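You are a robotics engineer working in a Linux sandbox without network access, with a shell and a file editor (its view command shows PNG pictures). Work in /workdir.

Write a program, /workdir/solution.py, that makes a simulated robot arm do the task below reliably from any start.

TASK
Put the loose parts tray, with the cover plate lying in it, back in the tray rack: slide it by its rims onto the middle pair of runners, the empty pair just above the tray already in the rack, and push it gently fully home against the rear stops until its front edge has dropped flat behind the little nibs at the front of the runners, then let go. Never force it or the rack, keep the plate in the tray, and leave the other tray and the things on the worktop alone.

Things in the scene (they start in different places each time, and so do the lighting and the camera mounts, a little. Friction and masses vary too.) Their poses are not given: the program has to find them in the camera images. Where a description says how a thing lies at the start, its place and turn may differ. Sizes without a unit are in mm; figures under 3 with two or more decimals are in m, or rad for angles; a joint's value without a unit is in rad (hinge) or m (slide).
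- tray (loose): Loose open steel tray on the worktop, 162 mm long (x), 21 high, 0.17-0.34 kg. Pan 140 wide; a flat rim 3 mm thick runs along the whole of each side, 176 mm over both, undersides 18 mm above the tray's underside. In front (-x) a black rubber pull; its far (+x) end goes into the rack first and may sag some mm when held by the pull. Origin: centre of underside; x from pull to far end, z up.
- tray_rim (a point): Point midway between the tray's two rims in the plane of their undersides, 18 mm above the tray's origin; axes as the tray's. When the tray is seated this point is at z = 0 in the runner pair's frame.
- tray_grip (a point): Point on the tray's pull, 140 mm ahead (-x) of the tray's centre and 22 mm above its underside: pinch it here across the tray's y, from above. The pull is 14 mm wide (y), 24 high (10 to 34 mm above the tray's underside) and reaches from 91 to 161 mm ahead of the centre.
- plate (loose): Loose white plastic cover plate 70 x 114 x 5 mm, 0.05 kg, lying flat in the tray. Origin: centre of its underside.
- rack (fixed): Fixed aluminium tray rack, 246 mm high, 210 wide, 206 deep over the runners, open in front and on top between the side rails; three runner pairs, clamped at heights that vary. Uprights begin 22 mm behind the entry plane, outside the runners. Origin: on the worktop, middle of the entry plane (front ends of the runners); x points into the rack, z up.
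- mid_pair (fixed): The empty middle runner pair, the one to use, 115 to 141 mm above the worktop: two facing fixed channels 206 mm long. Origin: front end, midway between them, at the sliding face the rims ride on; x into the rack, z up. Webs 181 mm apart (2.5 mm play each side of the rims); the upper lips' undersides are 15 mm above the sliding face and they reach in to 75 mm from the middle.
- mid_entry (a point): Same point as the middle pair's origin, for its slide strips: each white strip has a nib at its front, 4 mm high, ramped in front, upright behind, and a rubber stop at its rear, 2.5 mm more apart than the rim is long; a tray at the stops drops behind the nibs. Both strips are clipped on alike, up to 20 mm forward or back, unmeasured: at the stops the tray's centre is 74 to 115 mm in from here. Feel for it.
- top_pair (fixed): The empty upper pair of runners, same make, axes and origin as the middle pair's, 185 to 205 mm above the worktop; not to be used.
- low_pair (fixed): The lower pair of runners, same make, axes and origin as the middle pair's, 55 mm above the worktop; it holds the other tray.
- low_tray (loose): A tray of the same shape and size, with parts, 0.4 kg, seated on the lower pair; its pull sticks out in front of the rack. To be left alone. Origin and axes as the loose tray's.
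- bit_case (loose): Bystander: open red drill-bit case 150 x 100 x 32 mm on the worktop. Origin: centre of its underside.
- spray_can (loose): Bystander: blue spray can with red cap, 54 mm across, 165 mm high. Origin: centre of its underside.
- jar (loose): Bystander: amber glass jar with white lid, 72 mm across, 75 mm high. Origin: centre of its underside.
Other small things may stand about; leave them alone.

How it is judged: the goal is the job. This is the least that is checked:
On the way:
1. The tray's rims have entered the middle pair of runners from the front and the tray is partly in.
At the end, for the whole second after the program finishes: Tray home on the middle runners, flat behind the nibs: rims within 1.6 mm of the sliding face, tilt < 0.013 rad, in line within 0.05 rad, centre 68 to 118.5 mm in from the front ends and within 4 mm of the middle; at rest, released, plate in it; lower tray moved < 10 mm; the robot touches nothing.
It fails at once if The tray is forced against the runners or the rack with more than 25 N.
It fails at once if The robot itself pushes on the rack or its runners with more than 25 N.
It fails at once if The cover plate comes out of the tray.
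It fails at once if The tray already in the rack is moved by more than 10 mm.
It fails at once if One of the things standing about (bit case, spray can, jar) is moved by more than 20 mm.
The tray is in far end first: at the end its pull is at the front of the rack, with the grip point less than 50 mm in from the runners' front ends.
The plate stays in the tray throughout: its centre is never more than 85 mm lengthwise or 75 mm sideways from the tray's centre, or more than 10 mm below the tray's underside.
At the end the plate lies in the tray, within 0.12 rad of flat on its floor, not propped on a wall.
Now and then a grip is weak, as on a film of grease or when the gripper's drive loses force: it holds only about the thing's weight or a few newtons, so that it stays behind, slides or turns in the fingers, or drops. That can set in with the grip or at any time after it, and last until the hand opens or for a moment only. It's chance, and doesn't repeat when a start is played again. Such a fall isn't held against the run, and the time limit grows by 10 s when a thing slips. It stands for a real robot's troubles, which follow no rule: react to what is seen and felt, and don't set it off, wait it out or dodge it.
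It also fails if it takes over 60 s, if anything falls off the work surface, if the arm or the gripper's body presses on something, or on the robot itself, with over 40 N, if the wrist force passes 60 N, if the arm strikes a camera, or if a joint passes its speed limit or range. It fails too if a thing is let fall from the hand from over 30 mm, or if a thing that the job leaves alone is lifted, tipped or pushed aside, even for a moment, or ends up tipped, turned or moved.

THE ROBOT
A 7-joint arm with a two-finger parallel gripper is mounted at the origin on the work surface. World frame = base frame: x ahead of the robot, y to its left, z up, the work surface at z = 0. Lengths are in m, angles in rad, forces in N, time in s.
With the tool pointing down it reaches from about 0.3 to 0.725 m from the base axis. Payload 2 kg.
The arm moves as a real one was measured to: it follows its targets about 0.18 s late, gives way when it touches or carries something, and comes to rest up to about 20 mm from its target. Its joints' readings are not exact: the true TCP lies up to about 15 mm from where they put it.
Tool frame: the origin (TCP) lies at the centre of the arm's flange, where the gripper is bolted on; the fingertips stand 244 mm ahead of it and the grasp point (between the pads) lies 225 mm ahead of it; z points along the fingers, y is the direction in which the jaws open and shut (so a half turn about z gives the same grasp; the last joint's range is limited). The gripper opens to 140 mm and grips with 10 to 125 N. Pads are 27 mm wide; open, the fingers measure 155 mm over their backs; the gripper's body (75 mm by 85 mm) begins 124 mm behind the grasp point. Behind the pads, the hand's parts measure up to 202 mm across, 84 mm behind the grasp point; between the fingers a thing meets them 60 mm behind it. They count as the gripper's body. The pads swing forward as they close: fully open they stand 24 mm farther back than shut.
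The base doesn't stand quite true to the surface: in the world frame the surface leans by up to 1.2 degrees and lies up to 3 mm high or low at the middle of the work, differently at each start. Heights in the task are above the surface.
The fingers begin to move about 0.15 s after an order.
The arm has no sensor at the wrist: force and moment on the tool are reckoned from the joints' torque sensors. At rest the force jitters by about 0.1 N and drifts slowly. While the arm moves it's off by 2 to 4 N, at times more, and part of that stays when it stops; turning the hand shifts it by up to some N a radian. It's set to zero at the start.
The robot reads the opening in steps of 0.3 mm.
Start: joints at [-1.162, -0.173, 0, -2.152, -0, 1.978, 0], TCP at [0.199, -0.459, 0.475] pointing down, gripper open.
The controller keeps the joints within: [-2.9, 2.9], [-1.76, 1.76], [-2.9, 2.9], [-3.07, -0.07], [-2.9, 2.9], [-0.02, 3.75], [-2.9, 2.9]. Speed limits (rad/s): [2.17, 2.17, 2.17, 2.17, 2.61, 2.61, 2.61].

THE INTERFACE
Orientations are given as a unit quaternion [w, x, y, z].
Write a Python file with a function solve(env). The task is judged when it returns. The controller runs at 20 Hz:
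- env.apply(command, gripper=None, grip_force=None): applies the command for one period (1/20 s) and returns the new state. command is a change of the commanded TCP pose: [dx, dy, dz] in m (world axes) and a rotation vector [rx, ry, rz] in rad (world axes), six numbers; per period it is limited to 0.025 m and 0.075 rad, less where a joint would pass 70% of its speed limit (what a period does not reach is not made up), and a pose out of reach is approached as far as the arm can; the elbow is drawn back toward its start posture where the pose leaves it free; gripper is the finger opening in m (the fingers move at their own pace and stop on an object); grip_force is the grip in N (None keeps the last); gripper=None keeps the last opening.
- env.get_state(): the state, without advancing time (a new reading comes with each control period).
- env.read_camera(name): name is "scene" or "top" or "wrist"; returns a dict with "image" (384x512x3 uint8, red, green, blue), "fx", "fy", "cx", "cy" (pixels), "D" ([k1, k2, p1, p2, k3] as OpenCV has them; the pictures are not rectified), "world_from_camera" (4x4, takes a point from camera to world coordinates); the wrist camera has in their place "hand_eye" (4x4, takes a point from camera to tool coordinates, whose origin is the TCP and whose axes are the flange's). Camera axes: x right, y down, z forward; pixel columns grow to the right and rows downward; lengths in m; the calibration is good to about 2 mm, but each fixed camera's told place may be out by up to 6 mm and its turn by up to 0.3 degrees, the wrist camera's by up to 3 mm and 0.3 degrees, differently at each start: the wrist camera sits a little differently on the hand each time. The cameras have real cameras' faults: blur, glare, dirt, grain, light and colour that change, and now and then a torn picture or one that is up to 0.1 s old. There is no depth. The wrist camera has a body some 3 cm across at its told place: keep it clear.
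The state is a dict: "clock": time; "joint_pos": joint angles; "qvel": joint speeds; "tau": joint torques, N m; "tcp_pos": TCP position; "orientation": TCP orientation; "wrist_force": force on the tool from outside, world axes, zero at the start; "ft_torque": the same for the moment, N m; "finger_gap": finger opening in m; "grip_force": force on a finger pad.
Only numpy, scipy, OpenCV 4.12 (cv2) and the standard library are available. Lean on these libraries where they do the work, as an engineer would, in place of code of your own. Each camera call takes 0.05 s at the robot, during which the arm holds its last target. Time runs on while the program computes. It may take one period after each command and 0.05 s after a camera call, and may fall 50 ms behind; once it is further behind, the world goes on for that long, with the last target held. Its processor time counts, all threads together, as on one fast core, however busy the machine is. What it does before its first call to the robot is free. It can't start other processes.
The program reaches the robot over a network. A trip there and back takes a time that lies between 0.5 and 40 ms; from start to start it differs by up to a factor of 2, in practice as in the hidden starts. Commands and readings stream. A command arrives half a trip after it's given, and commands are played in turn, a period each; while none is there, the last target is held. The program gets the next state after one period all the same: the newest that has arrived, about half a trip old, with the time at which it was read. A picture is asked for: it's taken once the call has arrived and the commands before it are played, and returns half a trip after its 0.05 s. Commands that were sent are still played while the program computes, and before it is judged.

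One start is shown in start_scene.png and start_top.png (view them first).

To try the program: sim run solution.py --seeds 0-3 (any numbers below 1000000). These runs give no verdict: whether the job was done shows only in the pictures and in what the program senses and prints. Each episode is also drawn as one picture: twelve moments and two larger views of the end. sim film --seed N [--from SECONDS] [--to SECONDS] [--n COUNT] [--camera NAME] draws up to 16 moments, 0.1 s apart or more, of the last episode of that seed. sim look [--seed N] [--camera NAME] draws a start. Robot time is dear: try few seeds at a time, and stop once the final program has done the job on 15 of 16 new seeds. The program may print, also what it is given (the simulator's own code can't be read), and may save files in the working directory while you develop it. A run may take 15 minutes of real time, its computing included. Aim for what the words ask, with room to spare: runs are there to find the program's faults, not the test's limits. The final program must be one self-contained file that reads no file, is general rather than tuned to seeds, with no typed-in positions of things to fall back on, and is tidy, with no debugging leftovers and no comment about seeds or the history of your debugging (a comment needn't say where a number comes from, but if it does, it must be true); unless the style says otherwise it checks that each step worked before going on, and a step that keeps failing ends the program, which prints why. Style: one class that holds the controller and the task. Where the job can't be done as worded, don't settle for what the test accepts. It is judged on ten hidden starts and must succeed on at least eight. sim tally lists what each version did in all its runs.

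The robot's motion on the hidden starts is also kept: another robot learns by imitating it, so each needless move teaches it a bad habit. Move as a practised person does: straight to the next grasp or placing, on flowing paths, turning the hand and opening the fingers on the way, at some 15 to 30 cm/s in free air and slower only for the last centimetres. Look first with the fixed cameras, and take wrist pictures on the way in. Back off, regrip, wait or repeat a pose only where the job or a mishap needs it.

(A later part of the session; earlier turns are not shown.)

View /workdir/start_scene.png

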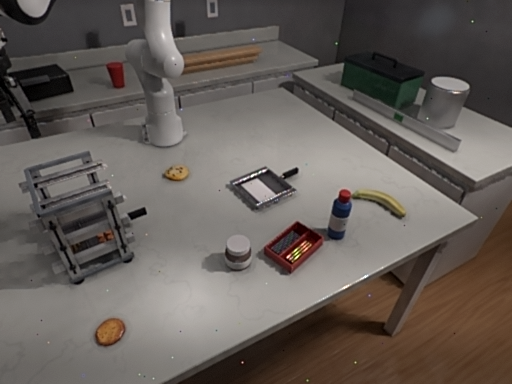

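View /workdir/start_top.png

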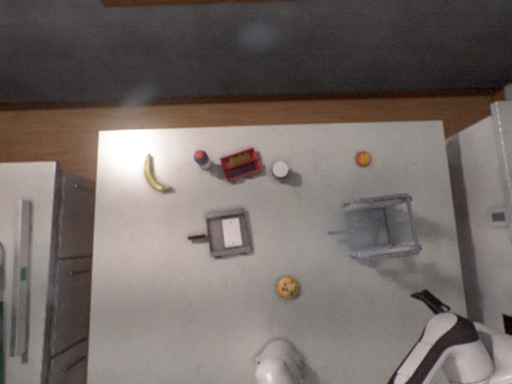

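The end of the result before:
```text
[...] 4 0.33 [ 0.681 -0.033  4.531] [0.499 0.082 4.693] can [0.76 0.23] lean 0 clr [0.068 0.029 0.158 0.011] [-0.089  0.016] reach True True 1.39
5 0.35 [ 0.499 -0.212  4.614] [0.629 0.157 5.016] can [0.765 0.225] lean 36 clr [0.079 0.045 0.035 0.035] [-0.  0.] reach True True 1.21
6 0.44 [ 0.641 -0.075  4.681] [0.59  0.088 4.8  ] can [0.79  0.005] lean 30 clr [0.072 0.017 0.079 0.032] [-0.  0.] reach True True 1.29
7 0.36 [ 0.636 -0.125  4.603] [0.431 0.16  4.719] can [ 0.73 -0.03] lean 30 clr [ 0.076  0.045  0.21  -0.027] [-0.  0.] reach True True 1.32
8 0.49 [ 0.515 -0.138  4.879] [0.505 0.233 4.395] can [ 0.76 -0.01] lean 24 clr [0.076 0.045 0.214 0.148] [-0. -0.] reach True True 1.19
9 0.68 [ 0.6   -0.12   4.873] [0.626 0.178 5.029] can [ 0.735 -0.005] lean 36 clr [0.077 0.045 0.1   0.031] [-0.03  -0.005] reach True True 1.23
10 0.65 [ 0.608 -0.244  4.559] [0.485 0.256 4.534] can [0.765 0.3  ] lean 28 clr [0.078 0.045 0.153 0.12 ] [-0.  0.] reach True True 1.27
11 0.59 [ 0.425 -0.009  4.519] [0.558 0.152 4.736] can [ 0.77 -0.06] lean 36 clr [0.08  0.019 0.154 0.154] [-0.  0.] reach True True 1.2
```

```bash
cd /workdir; cat > dev/t4.py <<'E'
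import sys,time,os; sys.path[:0]=['dev','.']
from solution import *; from common import load0
class E:
    def __init__(s,d): s.d=d
    def get_state(s): return s.d['state']
    def read_camera(s,c): return s.d[c]
rows=[]
for s in map(int,sys.argv[1:]):
    r=TrayRacker(E(load0(s))); r.survey(); row=[]
    for v,(x,y) in zip(r.fixed_views(),((170,110),(110,130))):
        im=cv2.resize(v.picture['image'],None,fx=4,fy=4,interpolation=cv2.INTER_CUBIC)
        def line(P,c): cv2.polylines(im,[((project(v,place(inv(v.pose),np.array(P)))+.5)*4).astype(np.int32)],True,c,1)
        a=np.linspace(0,6.28,20)
        for z in (0,.165): line(np.c_[r.can[0]+.027*np.cos(a),r.can[1]+.027*np.sin(a),a*0+z],(0,255,0))
        line(place(r.poses['rack'],[[0,.088,0],[-.19,.088,0],[-.19,0,0],[-.27,0,0],[-.19,0,0],[-.19,-.088,0],[0,-.088,0]]),(255,0,0))
        row.append(im[y*4:y*4+700,x*4:x*4+960])
    rows.append(np.hstack(row)); print(place(inv(r.poses['rack']),[*r.can,0]))
cv2.imwrite('pics/o.png',np.vstack(rows)[...,::-1])
E
python3 dev/t4.py 4 7
```

View /workdir/pics/o.png

```text
[-0.27299102  0.03072526  0.        ]
[-0.10497291  0.08260974  0.        ]
```

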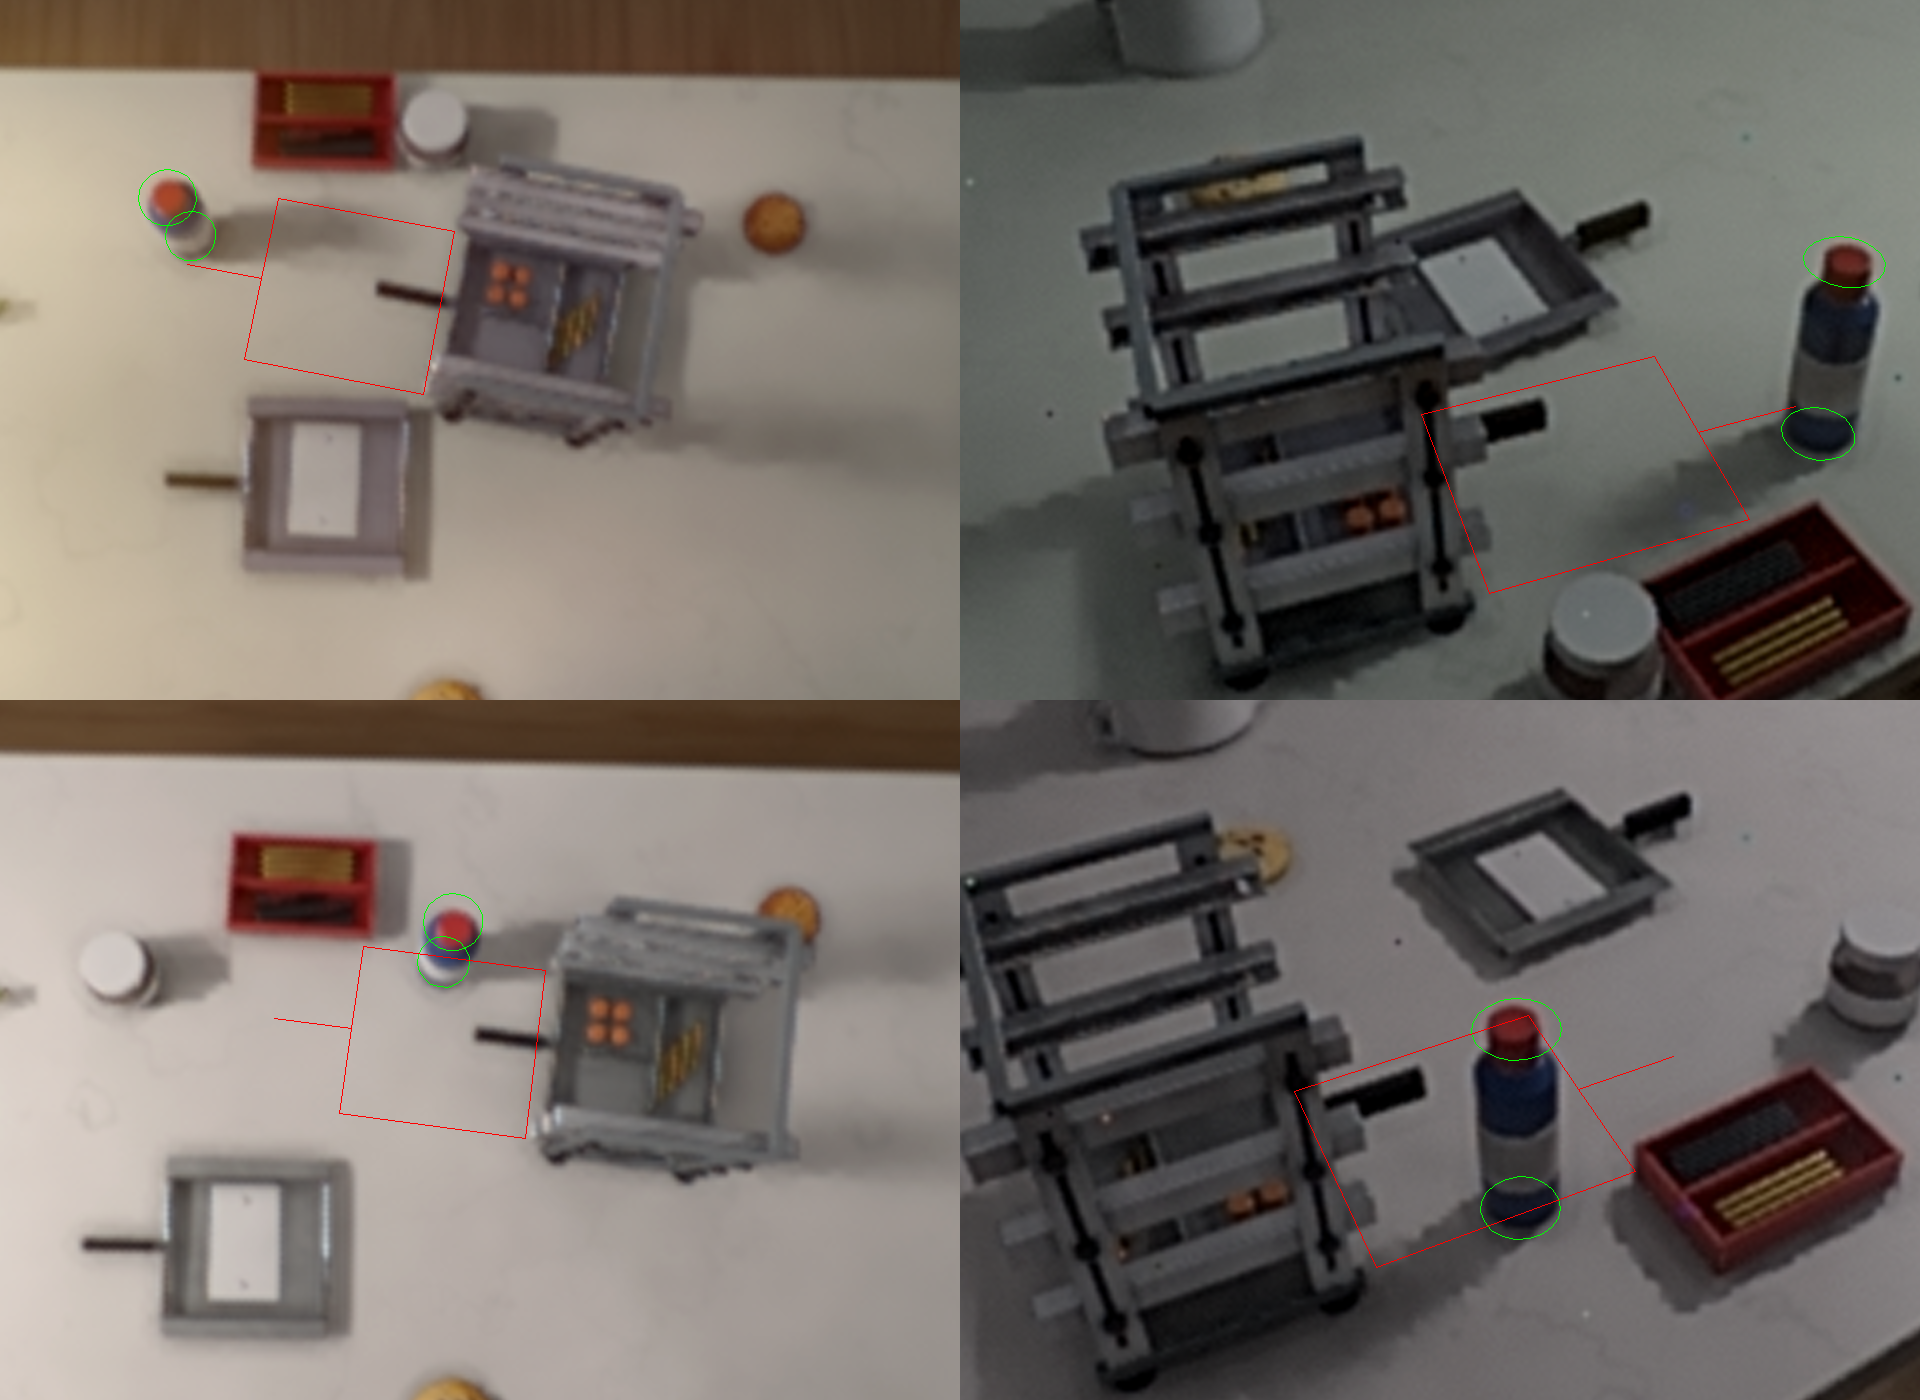

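```bash
cd /workdir; mkdir -p looks; time (for s in $(seq 100 179); do f=$(sim look --seed $s --camera top | awk '{print $2}'); mv $f looks/top_$s.png; done); cat > dev/t5.py <<'E'
import sys,time,os; os.environ['OMP_NUM_THREADS']='1'; sys.path[:0]=['dev','.']
from solution import *; from common import load0
np.set_printoptions(precision=3,suppress=True,linewidth=170)
d=load0(0); Ts=[load0(s)['top']['world_from_camera'] for s in range(12)]; W=np.mean(Ts,0); u,_,vt=np.linalg.svd(W[:3,:3]); W[:3,:3]=u@vt
class E:
    def get_state(s): return d['state']
r=TrayRacker(E()); out=[]
for s in range(100,180):
    p=dict(d['top'],image=cv2.imread(f'looks/top_{s}.png')[...,::-1].copy()); r.fixed_views=lambda:[make_view(p,W)]
    try: r.survey()
    except Failure: print(s,'fail'); continue
    r.choose_grip(); c=place(inv(r.poses['rack']),[*r.can,0])[:2]; f=(inv(r.poses['rack'])@r.poses['tray']@FAR_END)[:2,3]
    gap=np.linalg.norm(np.maximum(np.abs(c-[-.11,0])-[.11,.088],0))-.027; g2=np.linalg.norm(np.maximum(np.abs(c-[-.26,0])-[.05,.025],0))-.027
    L=round(np.degrees(-coordinates(r.grip)[4])); out.append(np.r_[coordinates(r.poses['rack'])[[0,1,5]],coordinates(r.poses['tray'])[[0,1,5]],r.can,L,f])
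    if min(gap,g2)<.03 or L<22: print(s,out[-1],'can in rack',c,round(gap,3),round(g2,3))
print(np.percentile(out,[0,5,25,50,75,95,100],axis=0))
E
python3 dev/t5.py
```

```text
100 [ 0.694 -0.124  4.558  0.52   0.23   4.906  0.72   0.295  4.    -0.247 -0.199] can in rack [-0.418 -0.039] 0.171 0.082
106 [ 0.607 -0.197  4.757  0.554  0.221  4.294  0.75   0.305 16.    -0.347 -0.07 ] can in rack [-0.495  0.166] 0.259 0.205
109 [ 0.65  -0.169  4.633  0.532  0.326  4.309  0.78   0.03   8.    -0.407 -0.183] can in rack [-0.209  0.113] -0.002 0.061
114 [ 0.444  0.224  4.495  0.556 -0.217  4.804  0.75  -0.02  10.     0.484  0.229] can in rack [0.173 0.352] 0.288 0.476
115 [ 0.66  -0.06   4.931  0.562  0.111  4.357  0.73   0.285 12.    -0.12  -0.102] can in rack [-0.322  0.143] 0.089 0.092
117 [ 0.665 -0.065  4.645  0.565  0.26   5.048  0.805 -0.045 20.    -0.243 -0.09 ] can in rack [-0.03   0.139] 0.024 0.186
118 [ 0.711 -0.153  4.626  0.424  0.073  4.536  0.755 -0.03  10.    -0.12  -0.313] can in rack [-0.127  0.034] -0.027 0.057
120 [ 0.688 -0.129  4.823  0.567  0.268  4.729  0.735 -0.025 22.    -0.327 -0.084] can in rack [-0.098  0.058] -0.027 0.09
122 [ 0.666 -0.212  4.616  0.426  0.287  4.977  0.775  0.015 36.    -0.398 -0.257] can in rack [-0.237  0.087] -0.01 0.035
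125 [ 0.665 -0.111  4.607  0.376  0.198  4.308  0.745  0.025 22.    -0.2   -0.343] can in rack [-0.144  0.066] -0.027 0.05
130 [ 0.545 -0.22   4.689  0.6    0.16   4.458  0.73  -0.005 20.    -0.302  0.027] can in rack [-0.219  0.18 ] 0.065 0.128
134 [ 0.684 -0.176  4.882  0.564  0.168  4.623  0.75  -0.02  32.    -0.282 -0.081] can in rack [-0.143  0.091] -0.024 0.067
135 [ 0.655 -0.078  4.997  0.466  0.089  4.906  0.71   0.015 36.    -0.132 -0.142] can in rack [-0.074  0.079] -0.027 0.119
136 [ 0.653 -0.109  4.684  0.575  0.245  4.55   0.745 -0.03  18.    -0.271 -0.099] can in rack [-0.081  0.089] -0.026 0.117
138 [ 0.637 -0.091  4.965  0.511  0.218  5.107  0.695  0.025 36.    -0.251 -0.034] can in rack [-0.098  0.085] -0.027 0.1
140 [ 0.479 -0.213  4.603  0.561  0.243  4.548  0.81   0.05  20.    -0.381  0.027] can in rack [-0.297  0.3  ] 0.199 0.248
144 [ 0.639 -0.189  4.553  0.516  0.159  4.892  0.71   0.03  30.    -0.248 -0.15 ] can in rack [-0.228  0.035] -0.019 -0.017
145 [ 0.615 -0.062  4.772  0.52   0.266  5.082  0.755 -0.01  36.    -0.256 -0.05 ] can in rack [-0.044  0.143] 0.028 0.177
157 [ 0.603  0.039  4.575  0.392  0.162  4.568  0.755 -0.03  14.    -0.011 -0.226] can in rack [0.048 0.16 ] 0.06 0.264
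158 [ 0.583 -0.162  4.826  0.509  0.28   4.443  0.76   0.01  20.    -0.373 -0.054] can in rack [-0.151  0.195] 0.08 0.153
160 [ 0.621  0.002  4.753  0.489  0.174  4.321  0.73   0.255 30.    -0.104 -0.159] can in rack [-0.249  0.119] 0.016 0.067
164 [ 0.618 -0.095  4.545  0.496  0.222  5.071  0.73   0.21  24.    -0.223 -0.132] can in rack [-0.32  0.06] 0.073 0.009
168 [ 0.629 -0.115  4.964  0.596  0.118  4.275  0.715 -0.03  18.    -0.171 -0.025] can in rack [-0.061  0.104] -0.011 0.142
170 [ 0.655 -0.148  4.965  0.564  0.223  4.443  0.77   0.245 18.    -0.312 -0.036] can in rack [-0.351  0.209] 0.152 0.162
174 [ 0.638 -0.133  4.707  0.352  0.237  4.799  0.77  -0.02  36.    -0.288 -0.281] can in rack [-0.114  0.131] 0.016 0.116
177 [ 0.642 -0.095  4.738  0.434  0.115  4.795  0.72   0.015 36.    -0.135 -0.198] can in rack [-0.108  0.081] -0.027 0.089
178 [ 0.558 -0.185  4.858  0.511  0.298  4.36   0.715  0.275 16.    -0.414 -0.015] can in rack [-0.432  0.222] 0.224 0.205
179 [ 0.67   0.01   4.533  0.539  0.192  4.632  0.71   0.245  0.    -0.075 -0.154] can in rack [-0.238 -0.003] -0.009 -0.027
[[ 0.412 -0.296  4.459  0.352 -0.217  4.275  0.685 -0.07   0.    -0.414 -0.343]
 [ 0.444 -0.228  4.531  0.396  0.07   4.308  0.7   -0.045 10.    -0.373 -0.258]
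 [ 0.526 -0.177  4.614  0.458  0.133  4.528  0.725 -0.012 24.    -0.289 -0.138]
 [ 0.597 -0.126  4.737  0.51   0.175  4.709  0.745  0.15  36.    -0.235 -0.076]
 [ 0.64  -0.091  4.857  0.554  0.227  4.917  0.76   0.261 36.    -0.163 -0.008]
 [ 0.685  0.002  4.966  0.608  0.286  5.073  0.796  0.295 36.    -0.087  0.102]
 [ 0.711  0.224  4.997  0.647  0.326  5.107  0.825  0.32  36.     0.484  0.229]]

real	6m34.611s
user	0m3.465s
sys	0m1.215s
```

```bash
cd /workdir; sim run dev/run.py --seeds 1
cat > dev/show.py <<'E'
import sys,glob,pickle,os; os.environ['OMP_NUM_THREADS']='1'; sys.path[:0]=['dev','.']
from solution import *; from kin import plot; import model as M
np.set_printoptions(precision=1,suppress=True,linewidth=190)
def load(n): return pickle.load(open(glob.glob('/workdir/data/r_%03d_*'%int(n))[0],'rb'))
MODELS={"rack": build_model(rack_boxes(), 0.022), "tray": build_model(tray_boxes(), 0.018)}
def ov(D,f,z=2,crop=(56,0,400,230),im=None):
    m=MODELS[f['name']]; m.slides=f['slides']
    im=M.overlay(D['pics'][f['pic']],inv(f['pose'])@f['cam'],(solid(m)*1e3).reshape(-1,6),z,crop,im).copy()
    cv2.putText(im,'%.1f %s %.2f'%(f['t'],f['name'],f['match']),(5,im.shape[0]-8),0,.7,(0,255,0),2); return im
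if __name__=='__main__':
    D=load(sys.argv[1]); L=D['log']; t=[l['state']['clock'] for l in L]
    F=[f for f in D['fits'] if 'hand_eye' in D['pics'][f['pic']]]
    for f in F: print('%.2f %-14s %s m=%.2f s=%5.1f cpu=%2.0f'%(f['t'],f['phase'],f['name'],f['match'],f.get('surprise',-1),f['cpu']*1e3),twist_between(np.eye(4),inv(f['guess'])@f['pose'])*1e3,f['slides']*1e3 if f['name']=='rack' else '')
    E=[];FE=[];W=[];G=[];V=[]
    for l in L:
        R=l['entry'][:3,:3]; s=l['state']; H=l['held'] if l['held'] is not None else l['hold']
        P=TOOL_HAND if l['hold'] is None else l['hold']@FAR_END
        e=twist_between(l['expected']@P,l['tool']@P); E.append(np.r_[e[:3]@R,e[3:]@R]*1e3)
        FE.append(twist_between(np.eye(4),inv(l['entry'])@l['tool']@H@FAR_END)*1e3 if l['phase'] in('enter','slide_home','lower_behind_nibs','open_fingers') and H is not None else np.zeros(6))
        W.append(np.r_[s['wrist_force']@R,s['ft_torque']@R]); G.append([s['finger_gap']*1e3,s['grip_force']]); V.append((l['tool']@TOOL_HAND)[:3,3])
    E,FE,W,V=map(np.array,(E,FE,W,V)); v=np.gradient(V,t,axis=0)
    plot([('track err mm',np.clip(E[:,:3],-12,12)),('rot err',np.clip(E[:,3:],-30,30)),('far x',FE[:,0]),('far y z',np.clip(FE[:,1:3],-12,12)),('far rpy',FE[:,3:]),('force',W[:,:3]),('torque',W[:,3:]),('gap,grip',G),('vel',np.c_[v,np.linalg.norm(v,axis=1)])],'pics/o.png',t)
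    k=np.unique(np.linspace(0,len(F)-1,24).astype(int)) if len(sys.argv)<3 else [i for i,f in enumerate(F) if float(sys.argv[2])<=f['t']<=float(sys.argv[3])][:24]
    ims=[ov(D,F[i],1.25) for i in k]; ims+=[ims[0]*0]*(-len(ims)%4)
    cv2.imwrite('pics/o2.png',np.vstack([np.hstack(ims[i:i+4]) for i in range(0,len(ims),4)])[...,::-1])
E
python3 dev/show.py 0
```

```text
seed 1: ran (17.67 s, 0.15 s of it while the program computed)
  peaks (forces smoothed over 0.04 s; joint_speed as a share of its limit): {'wrist_N': 10.5, 'joint_speed': 0.39}
  printed:
    blocked at the entry, at -118 mm to the side
    centre 97.0 mm in, 2.8 mm aside, front -4.6 mm up
    survey@0.0 reach_for_pull@0.3 close_fingers@5.5 carry@5.9 enter@7.9 slide_home@11.4 lower_behind_nibs@14.5 open_fingers@15.2 check_home@15.5 end@16.4
    lean 36.0 slides [0.1285 0.201  0.094 ] {'rack': 23, 'tray': 2}
    log 0 479898
seed 1 drawn, picture: /workdir/pics/film_14_1.png
1 run
1.25 reach_for_pull rack m=0.00 s= -1.0 cpu= 0 [-0.  0.  0.  0.  0.  0.] [128. 195.  94.]
2.98 reach_for_pull rack m=0.38 s=  5.7 cpu=36 [18.9 15.   4.8 18.1 -3.9  3.5] [128. 195.  94.]
3.24 reach_for_pull rack m=0.44 s=  4.6 cpu=40 [  4.2  -0.1   1.8   8.5  -0.5 -11.9] [128. 201.  94.]
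3.52 reach_for_pull rack m=0.34 s=  2.6 cpu=36 [-2.4  1.5  0.3  5.5 -4.3  6.1] [128. 201.  94.]
3.78 reach_for_pull rack m=0.33 s= 36.1 cpu=16 [-0.9 -5.6 -0.9 -4.3  1.5 -1.8] [128.5 201.   94. ]
4.06 reach_for_pull rack m=0.36 s=  6.3 cpu=24 [-1.7 -4.7 -1.1 -6.7  2.   0. ] [128.5 201.   94. ]
4.47 reach_for_pull tray m=0.56 s=  1.7 cpu= 8 [ 7.3  0.2 -5.6 -5.4 -1.9 -0.9] 
4.75 reach_for_pull tray m=0.43 s=  2.5 cpu=16 [  3.4   1.2  -1.3 -11.   -4.   -3.4] 
6.02 carry          tray m=0.50 s=  0.8 cpu=12 [ 0.1  1.   0.8 -6.5 -4.5 -2.5] 
6.34 carry          tray m=0.46 s=  0.7 cpu=12 [ 0.1 -0.  -0.7 -0.   4.9 -0.3] 
6.66 carry          tray m=0.46 s=  2.9 cpu=16 [  0.    0.    1.    0.5 -12.   -0.1] 
6.98 carry          tray m=0.50 s=  0.4 cpu=12 [-0.3 -0.1 -0.4 -0.3  3.4 -0.5] 
7.30 carry          tray m=0.48 s=  0.6 cpu= 7 [-0.4 -0.  -0.1 -0.   6.5 -0.2] 
7.62 carry          tray m=0.43 s=  0.5 cpu=16 [-0.5 -0.1  0.5  0.1  5.1 -0.6] 
7.62 carry          rack m=0.42 s=  4.7 cpu=16 [ 7.3  0.4  5.7 -3.1 -5.2 -5.1] [128.5 201.   94. ]
7.94 carry          tray m=0.45 s=  0.4 cpu=12 [-0.4 -0.1  0.5 -0.7  3.7 -0.3] 
7.94 carry          rack m=0.37 s=  3.7 cpu= 8 [-1.8 -0.6  1.9 -4.8 -0.3 -4.9] [128.5 201.   94. ]
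8.22 enter          tray m=0.46 s=  0.4 cpu=12 [-0.3 -0.1  0.3 -1.   4.3 -0.2] 
8.22 enter          rack m=0.42 s=  2.6 cpu=16 [-1.5 -0.9  0.6 -1.6 -0.9 -0.9] [128.5 201.   94. ]
8.48 enter          tray m=0.49 s=  0.2 cpu=16 [-0.2 -0.1  0.4 -0.8  0.9  0.1] 
8.48 enter          rack m=0.39 s=  0.5 cpu=16 [-0.9 -0.1  0.6 -1.9 -1.3 -0.8] [128.5 201.   94. ]
8.75 enter          tray m=0.49 s=  0.3 cpu=12 [-0.3 -0.1  0.2 -0.9  3.8  0. ] 
8.75 enter          rack m=0.42 s=  2.2 cpu=16 [-2.1 -0.4  0.7 -2.3 -0.3 -2.4] [128.5 201.   94. ]
9.03 enter          tray m=0.49 s=  0.2 cpu=12 [-0.2 -0.   0.3 -0.4  3.2 -0. ] 
9.03 enter          rack m=0.41 s=  2.2 cpu=20 [-2.1 -0.4  0.7 -4.2 -3.1  0.4] [128.5 201.   94. ]
9.29 enter          tray m=0.45 s=  0.2 cpu=12 [-0.1 -0.1  0.5 -0.3 -0.2 -0.6] 
9.29 enter          rack m=0.38 s=  1.7 cpu=16 [-1.6 -0.5  0.1 -3.4 -3.4 -0.3] [128.5 201.   94. ]
9.57 enter          tray m=0.46 s=  2.2 cpu=12 [ 0.1 -0.4  1.1 -0.4 -5.1 -1.9] 
9.57 enter          rack m=0.38 s=  3.0 cpu=20 [-1.5 -0.7 -0.4 -4.7 -5.6  1. ] [128.5 201.   94. ]
10.28 enter          tray m=0.45 s=  0.7 cpu=12 [-0.3  0.1 -0.5 -0.2  6.   0. ] 
10.28 enter          rack m=0.41 s=  3.7 cpu=20 [-5.6 -0.1  0.1 -5.5 -0.7  2.1] [128.5 201.   94. ]
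10.51 enter          tray m=0.49 s=  0.3 cpu=16 [-0.1  0.1 -0.2 -0.6  3.6  0.5] 
10.51 enter          rack m=0.43 s=  1.7 cpu=20 [-1.6 -0.6  0.1 -2.2 -2.   0.7] [128.5 201.   94. ]
10.78 enter          tray m=0.49 s=  0.0 cpu= 8 [-0.   0.   0.2 -0.3  0.7  0.1] 
10.78 enter          rack m=0.43 s=  1.7 cpu=12 [-0.9 -0.8  0.4 -4.7 -2.6  1.3] [128.5 201.   94. ]
11.05 enter          tray m=0.50 s=  0.1 cpu=12 [-0.1  0.   0.  -0.3  2.3  0.2] 
11.05 enter          rack m=0.44 s=  2.4 cpu=16 [-1.1  0.1  0.5 -5.  -1.7  1.4] [128.5 201.   94. ]
11.32 enter          tray m=0.48 s=  0.0 cpu= 7 [-0.1 -0.   0.2 -0.2  0.6 -0.1] 
11.32 enter          rack m=0.39 s=  0.8 cpu= 8 [-0.5 -0.4  0.3 -3.3 -2.8  0.3] [128.5 201.   94. ]
11.69 slide_home     tray m=0.46 s=  0.1 cpu=16 [-0.   0.   0.4 -0.4 -1.3  0.3] 
11.69 slide_home     rack m=0.38 s=  3.7 cpu=20 [ 0.1  0.1  1.8 -4.6  2.8 -0.7] [128.5 201.   94. ]
12.06 slide_home     tray m=0.43 s= 12.7 cpu=16 [  0.2  -0.1   2.2  -1.2 -26.8  -0.5] 
12.06 slide_home     rack m=0.38 s= 15.9 cpu=20 [-1.3  0.9  3.5 -3.3  4.4 -2. ] [128.5 201.   94. ]
12.43 slide_home     tray m=0.49 s=  2.5 cpu=16 [-0.1 -0.  -1.2 -0.5  9.8 -0.5] 
12.43 slide_home     rack m=0.34 s=  4.9 cpu=28 [ 1.5  0.5  1.7 -2.2 -0.2 -1.9] [128.5 201.   94. ]
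12.80 slide_home     tray m=0.45 s=  0.7 cpu= 8 [-0.2 -0.1 -0.4 -0.4  6.2 -0.8] 
12.80 slide_home     rack m=0.32 s=  2.3 cpu=16 [ 2.5  0.1  0.9 -1.4  0.4 -2.5] [128.5 201.   94. ]
13.18 slide_home     tray m=0.47 s=  0.2 cpu=11 [ 0.2 -0.2 -0.4 -0.8  1.6 -0.6] 
13.18 slide_home     rack m=0.30 s=  1.4 cpu=16 [ 1.  -0.1 -0.1 -0.8  0.4 -1.7] [128.5 201.   94. ]
13.54 slide_home     tray m=0.46 s=  0.2 cpu=12 [-0.2 -0.2 -0.   0.   2.5 -1. ] 
13.54 slide_home     rack m=0.29 s=  0.9 cpu=28 [ 1.2 -0.3 -0.3 -0.6 -0.2 -1.3] [128.5 201.   94. ]
13.92 slide_home     tray m=0.48 s=  0.1 cpu= 8 [-0.2 -0.1  0.  -0.4  1.2 -0.4] 
13.92 slide_home     rack m=0.27 s= -1.0 cpu=20 [ 1.5 -1.5 -2.8 -2.5 -3.7  2.3] [128.5 201.   94. ]
14.28 slide_home     tray m=0.47 s=  0.4 cpu=16 [-0.2 -0.4  0.3 -0.2 -1.  -0.8] 
14.28 slide_home     rack m=0.27 s= -1.0 cpu=32 [ 1.3 -1.1 -0.8 -2.4 -2.   1.6] [128.5 201.   94. ]
15.56 check_home     rack m=0.29 s= -1.0 cpu=32 [ 1.  -0.5  0.9 -2.4  3.   0.3] [128.5 201.   94. ]
15.56 check_home     tray m=0.45 s= -1.0 cpu=16 [-1.1  0.2 -3.2 -6.7  1.4  1.3]
```

View /workdir/pics/o.png

View /workdir/pics/o2.png

View /workdir/pics/film_14_1.png

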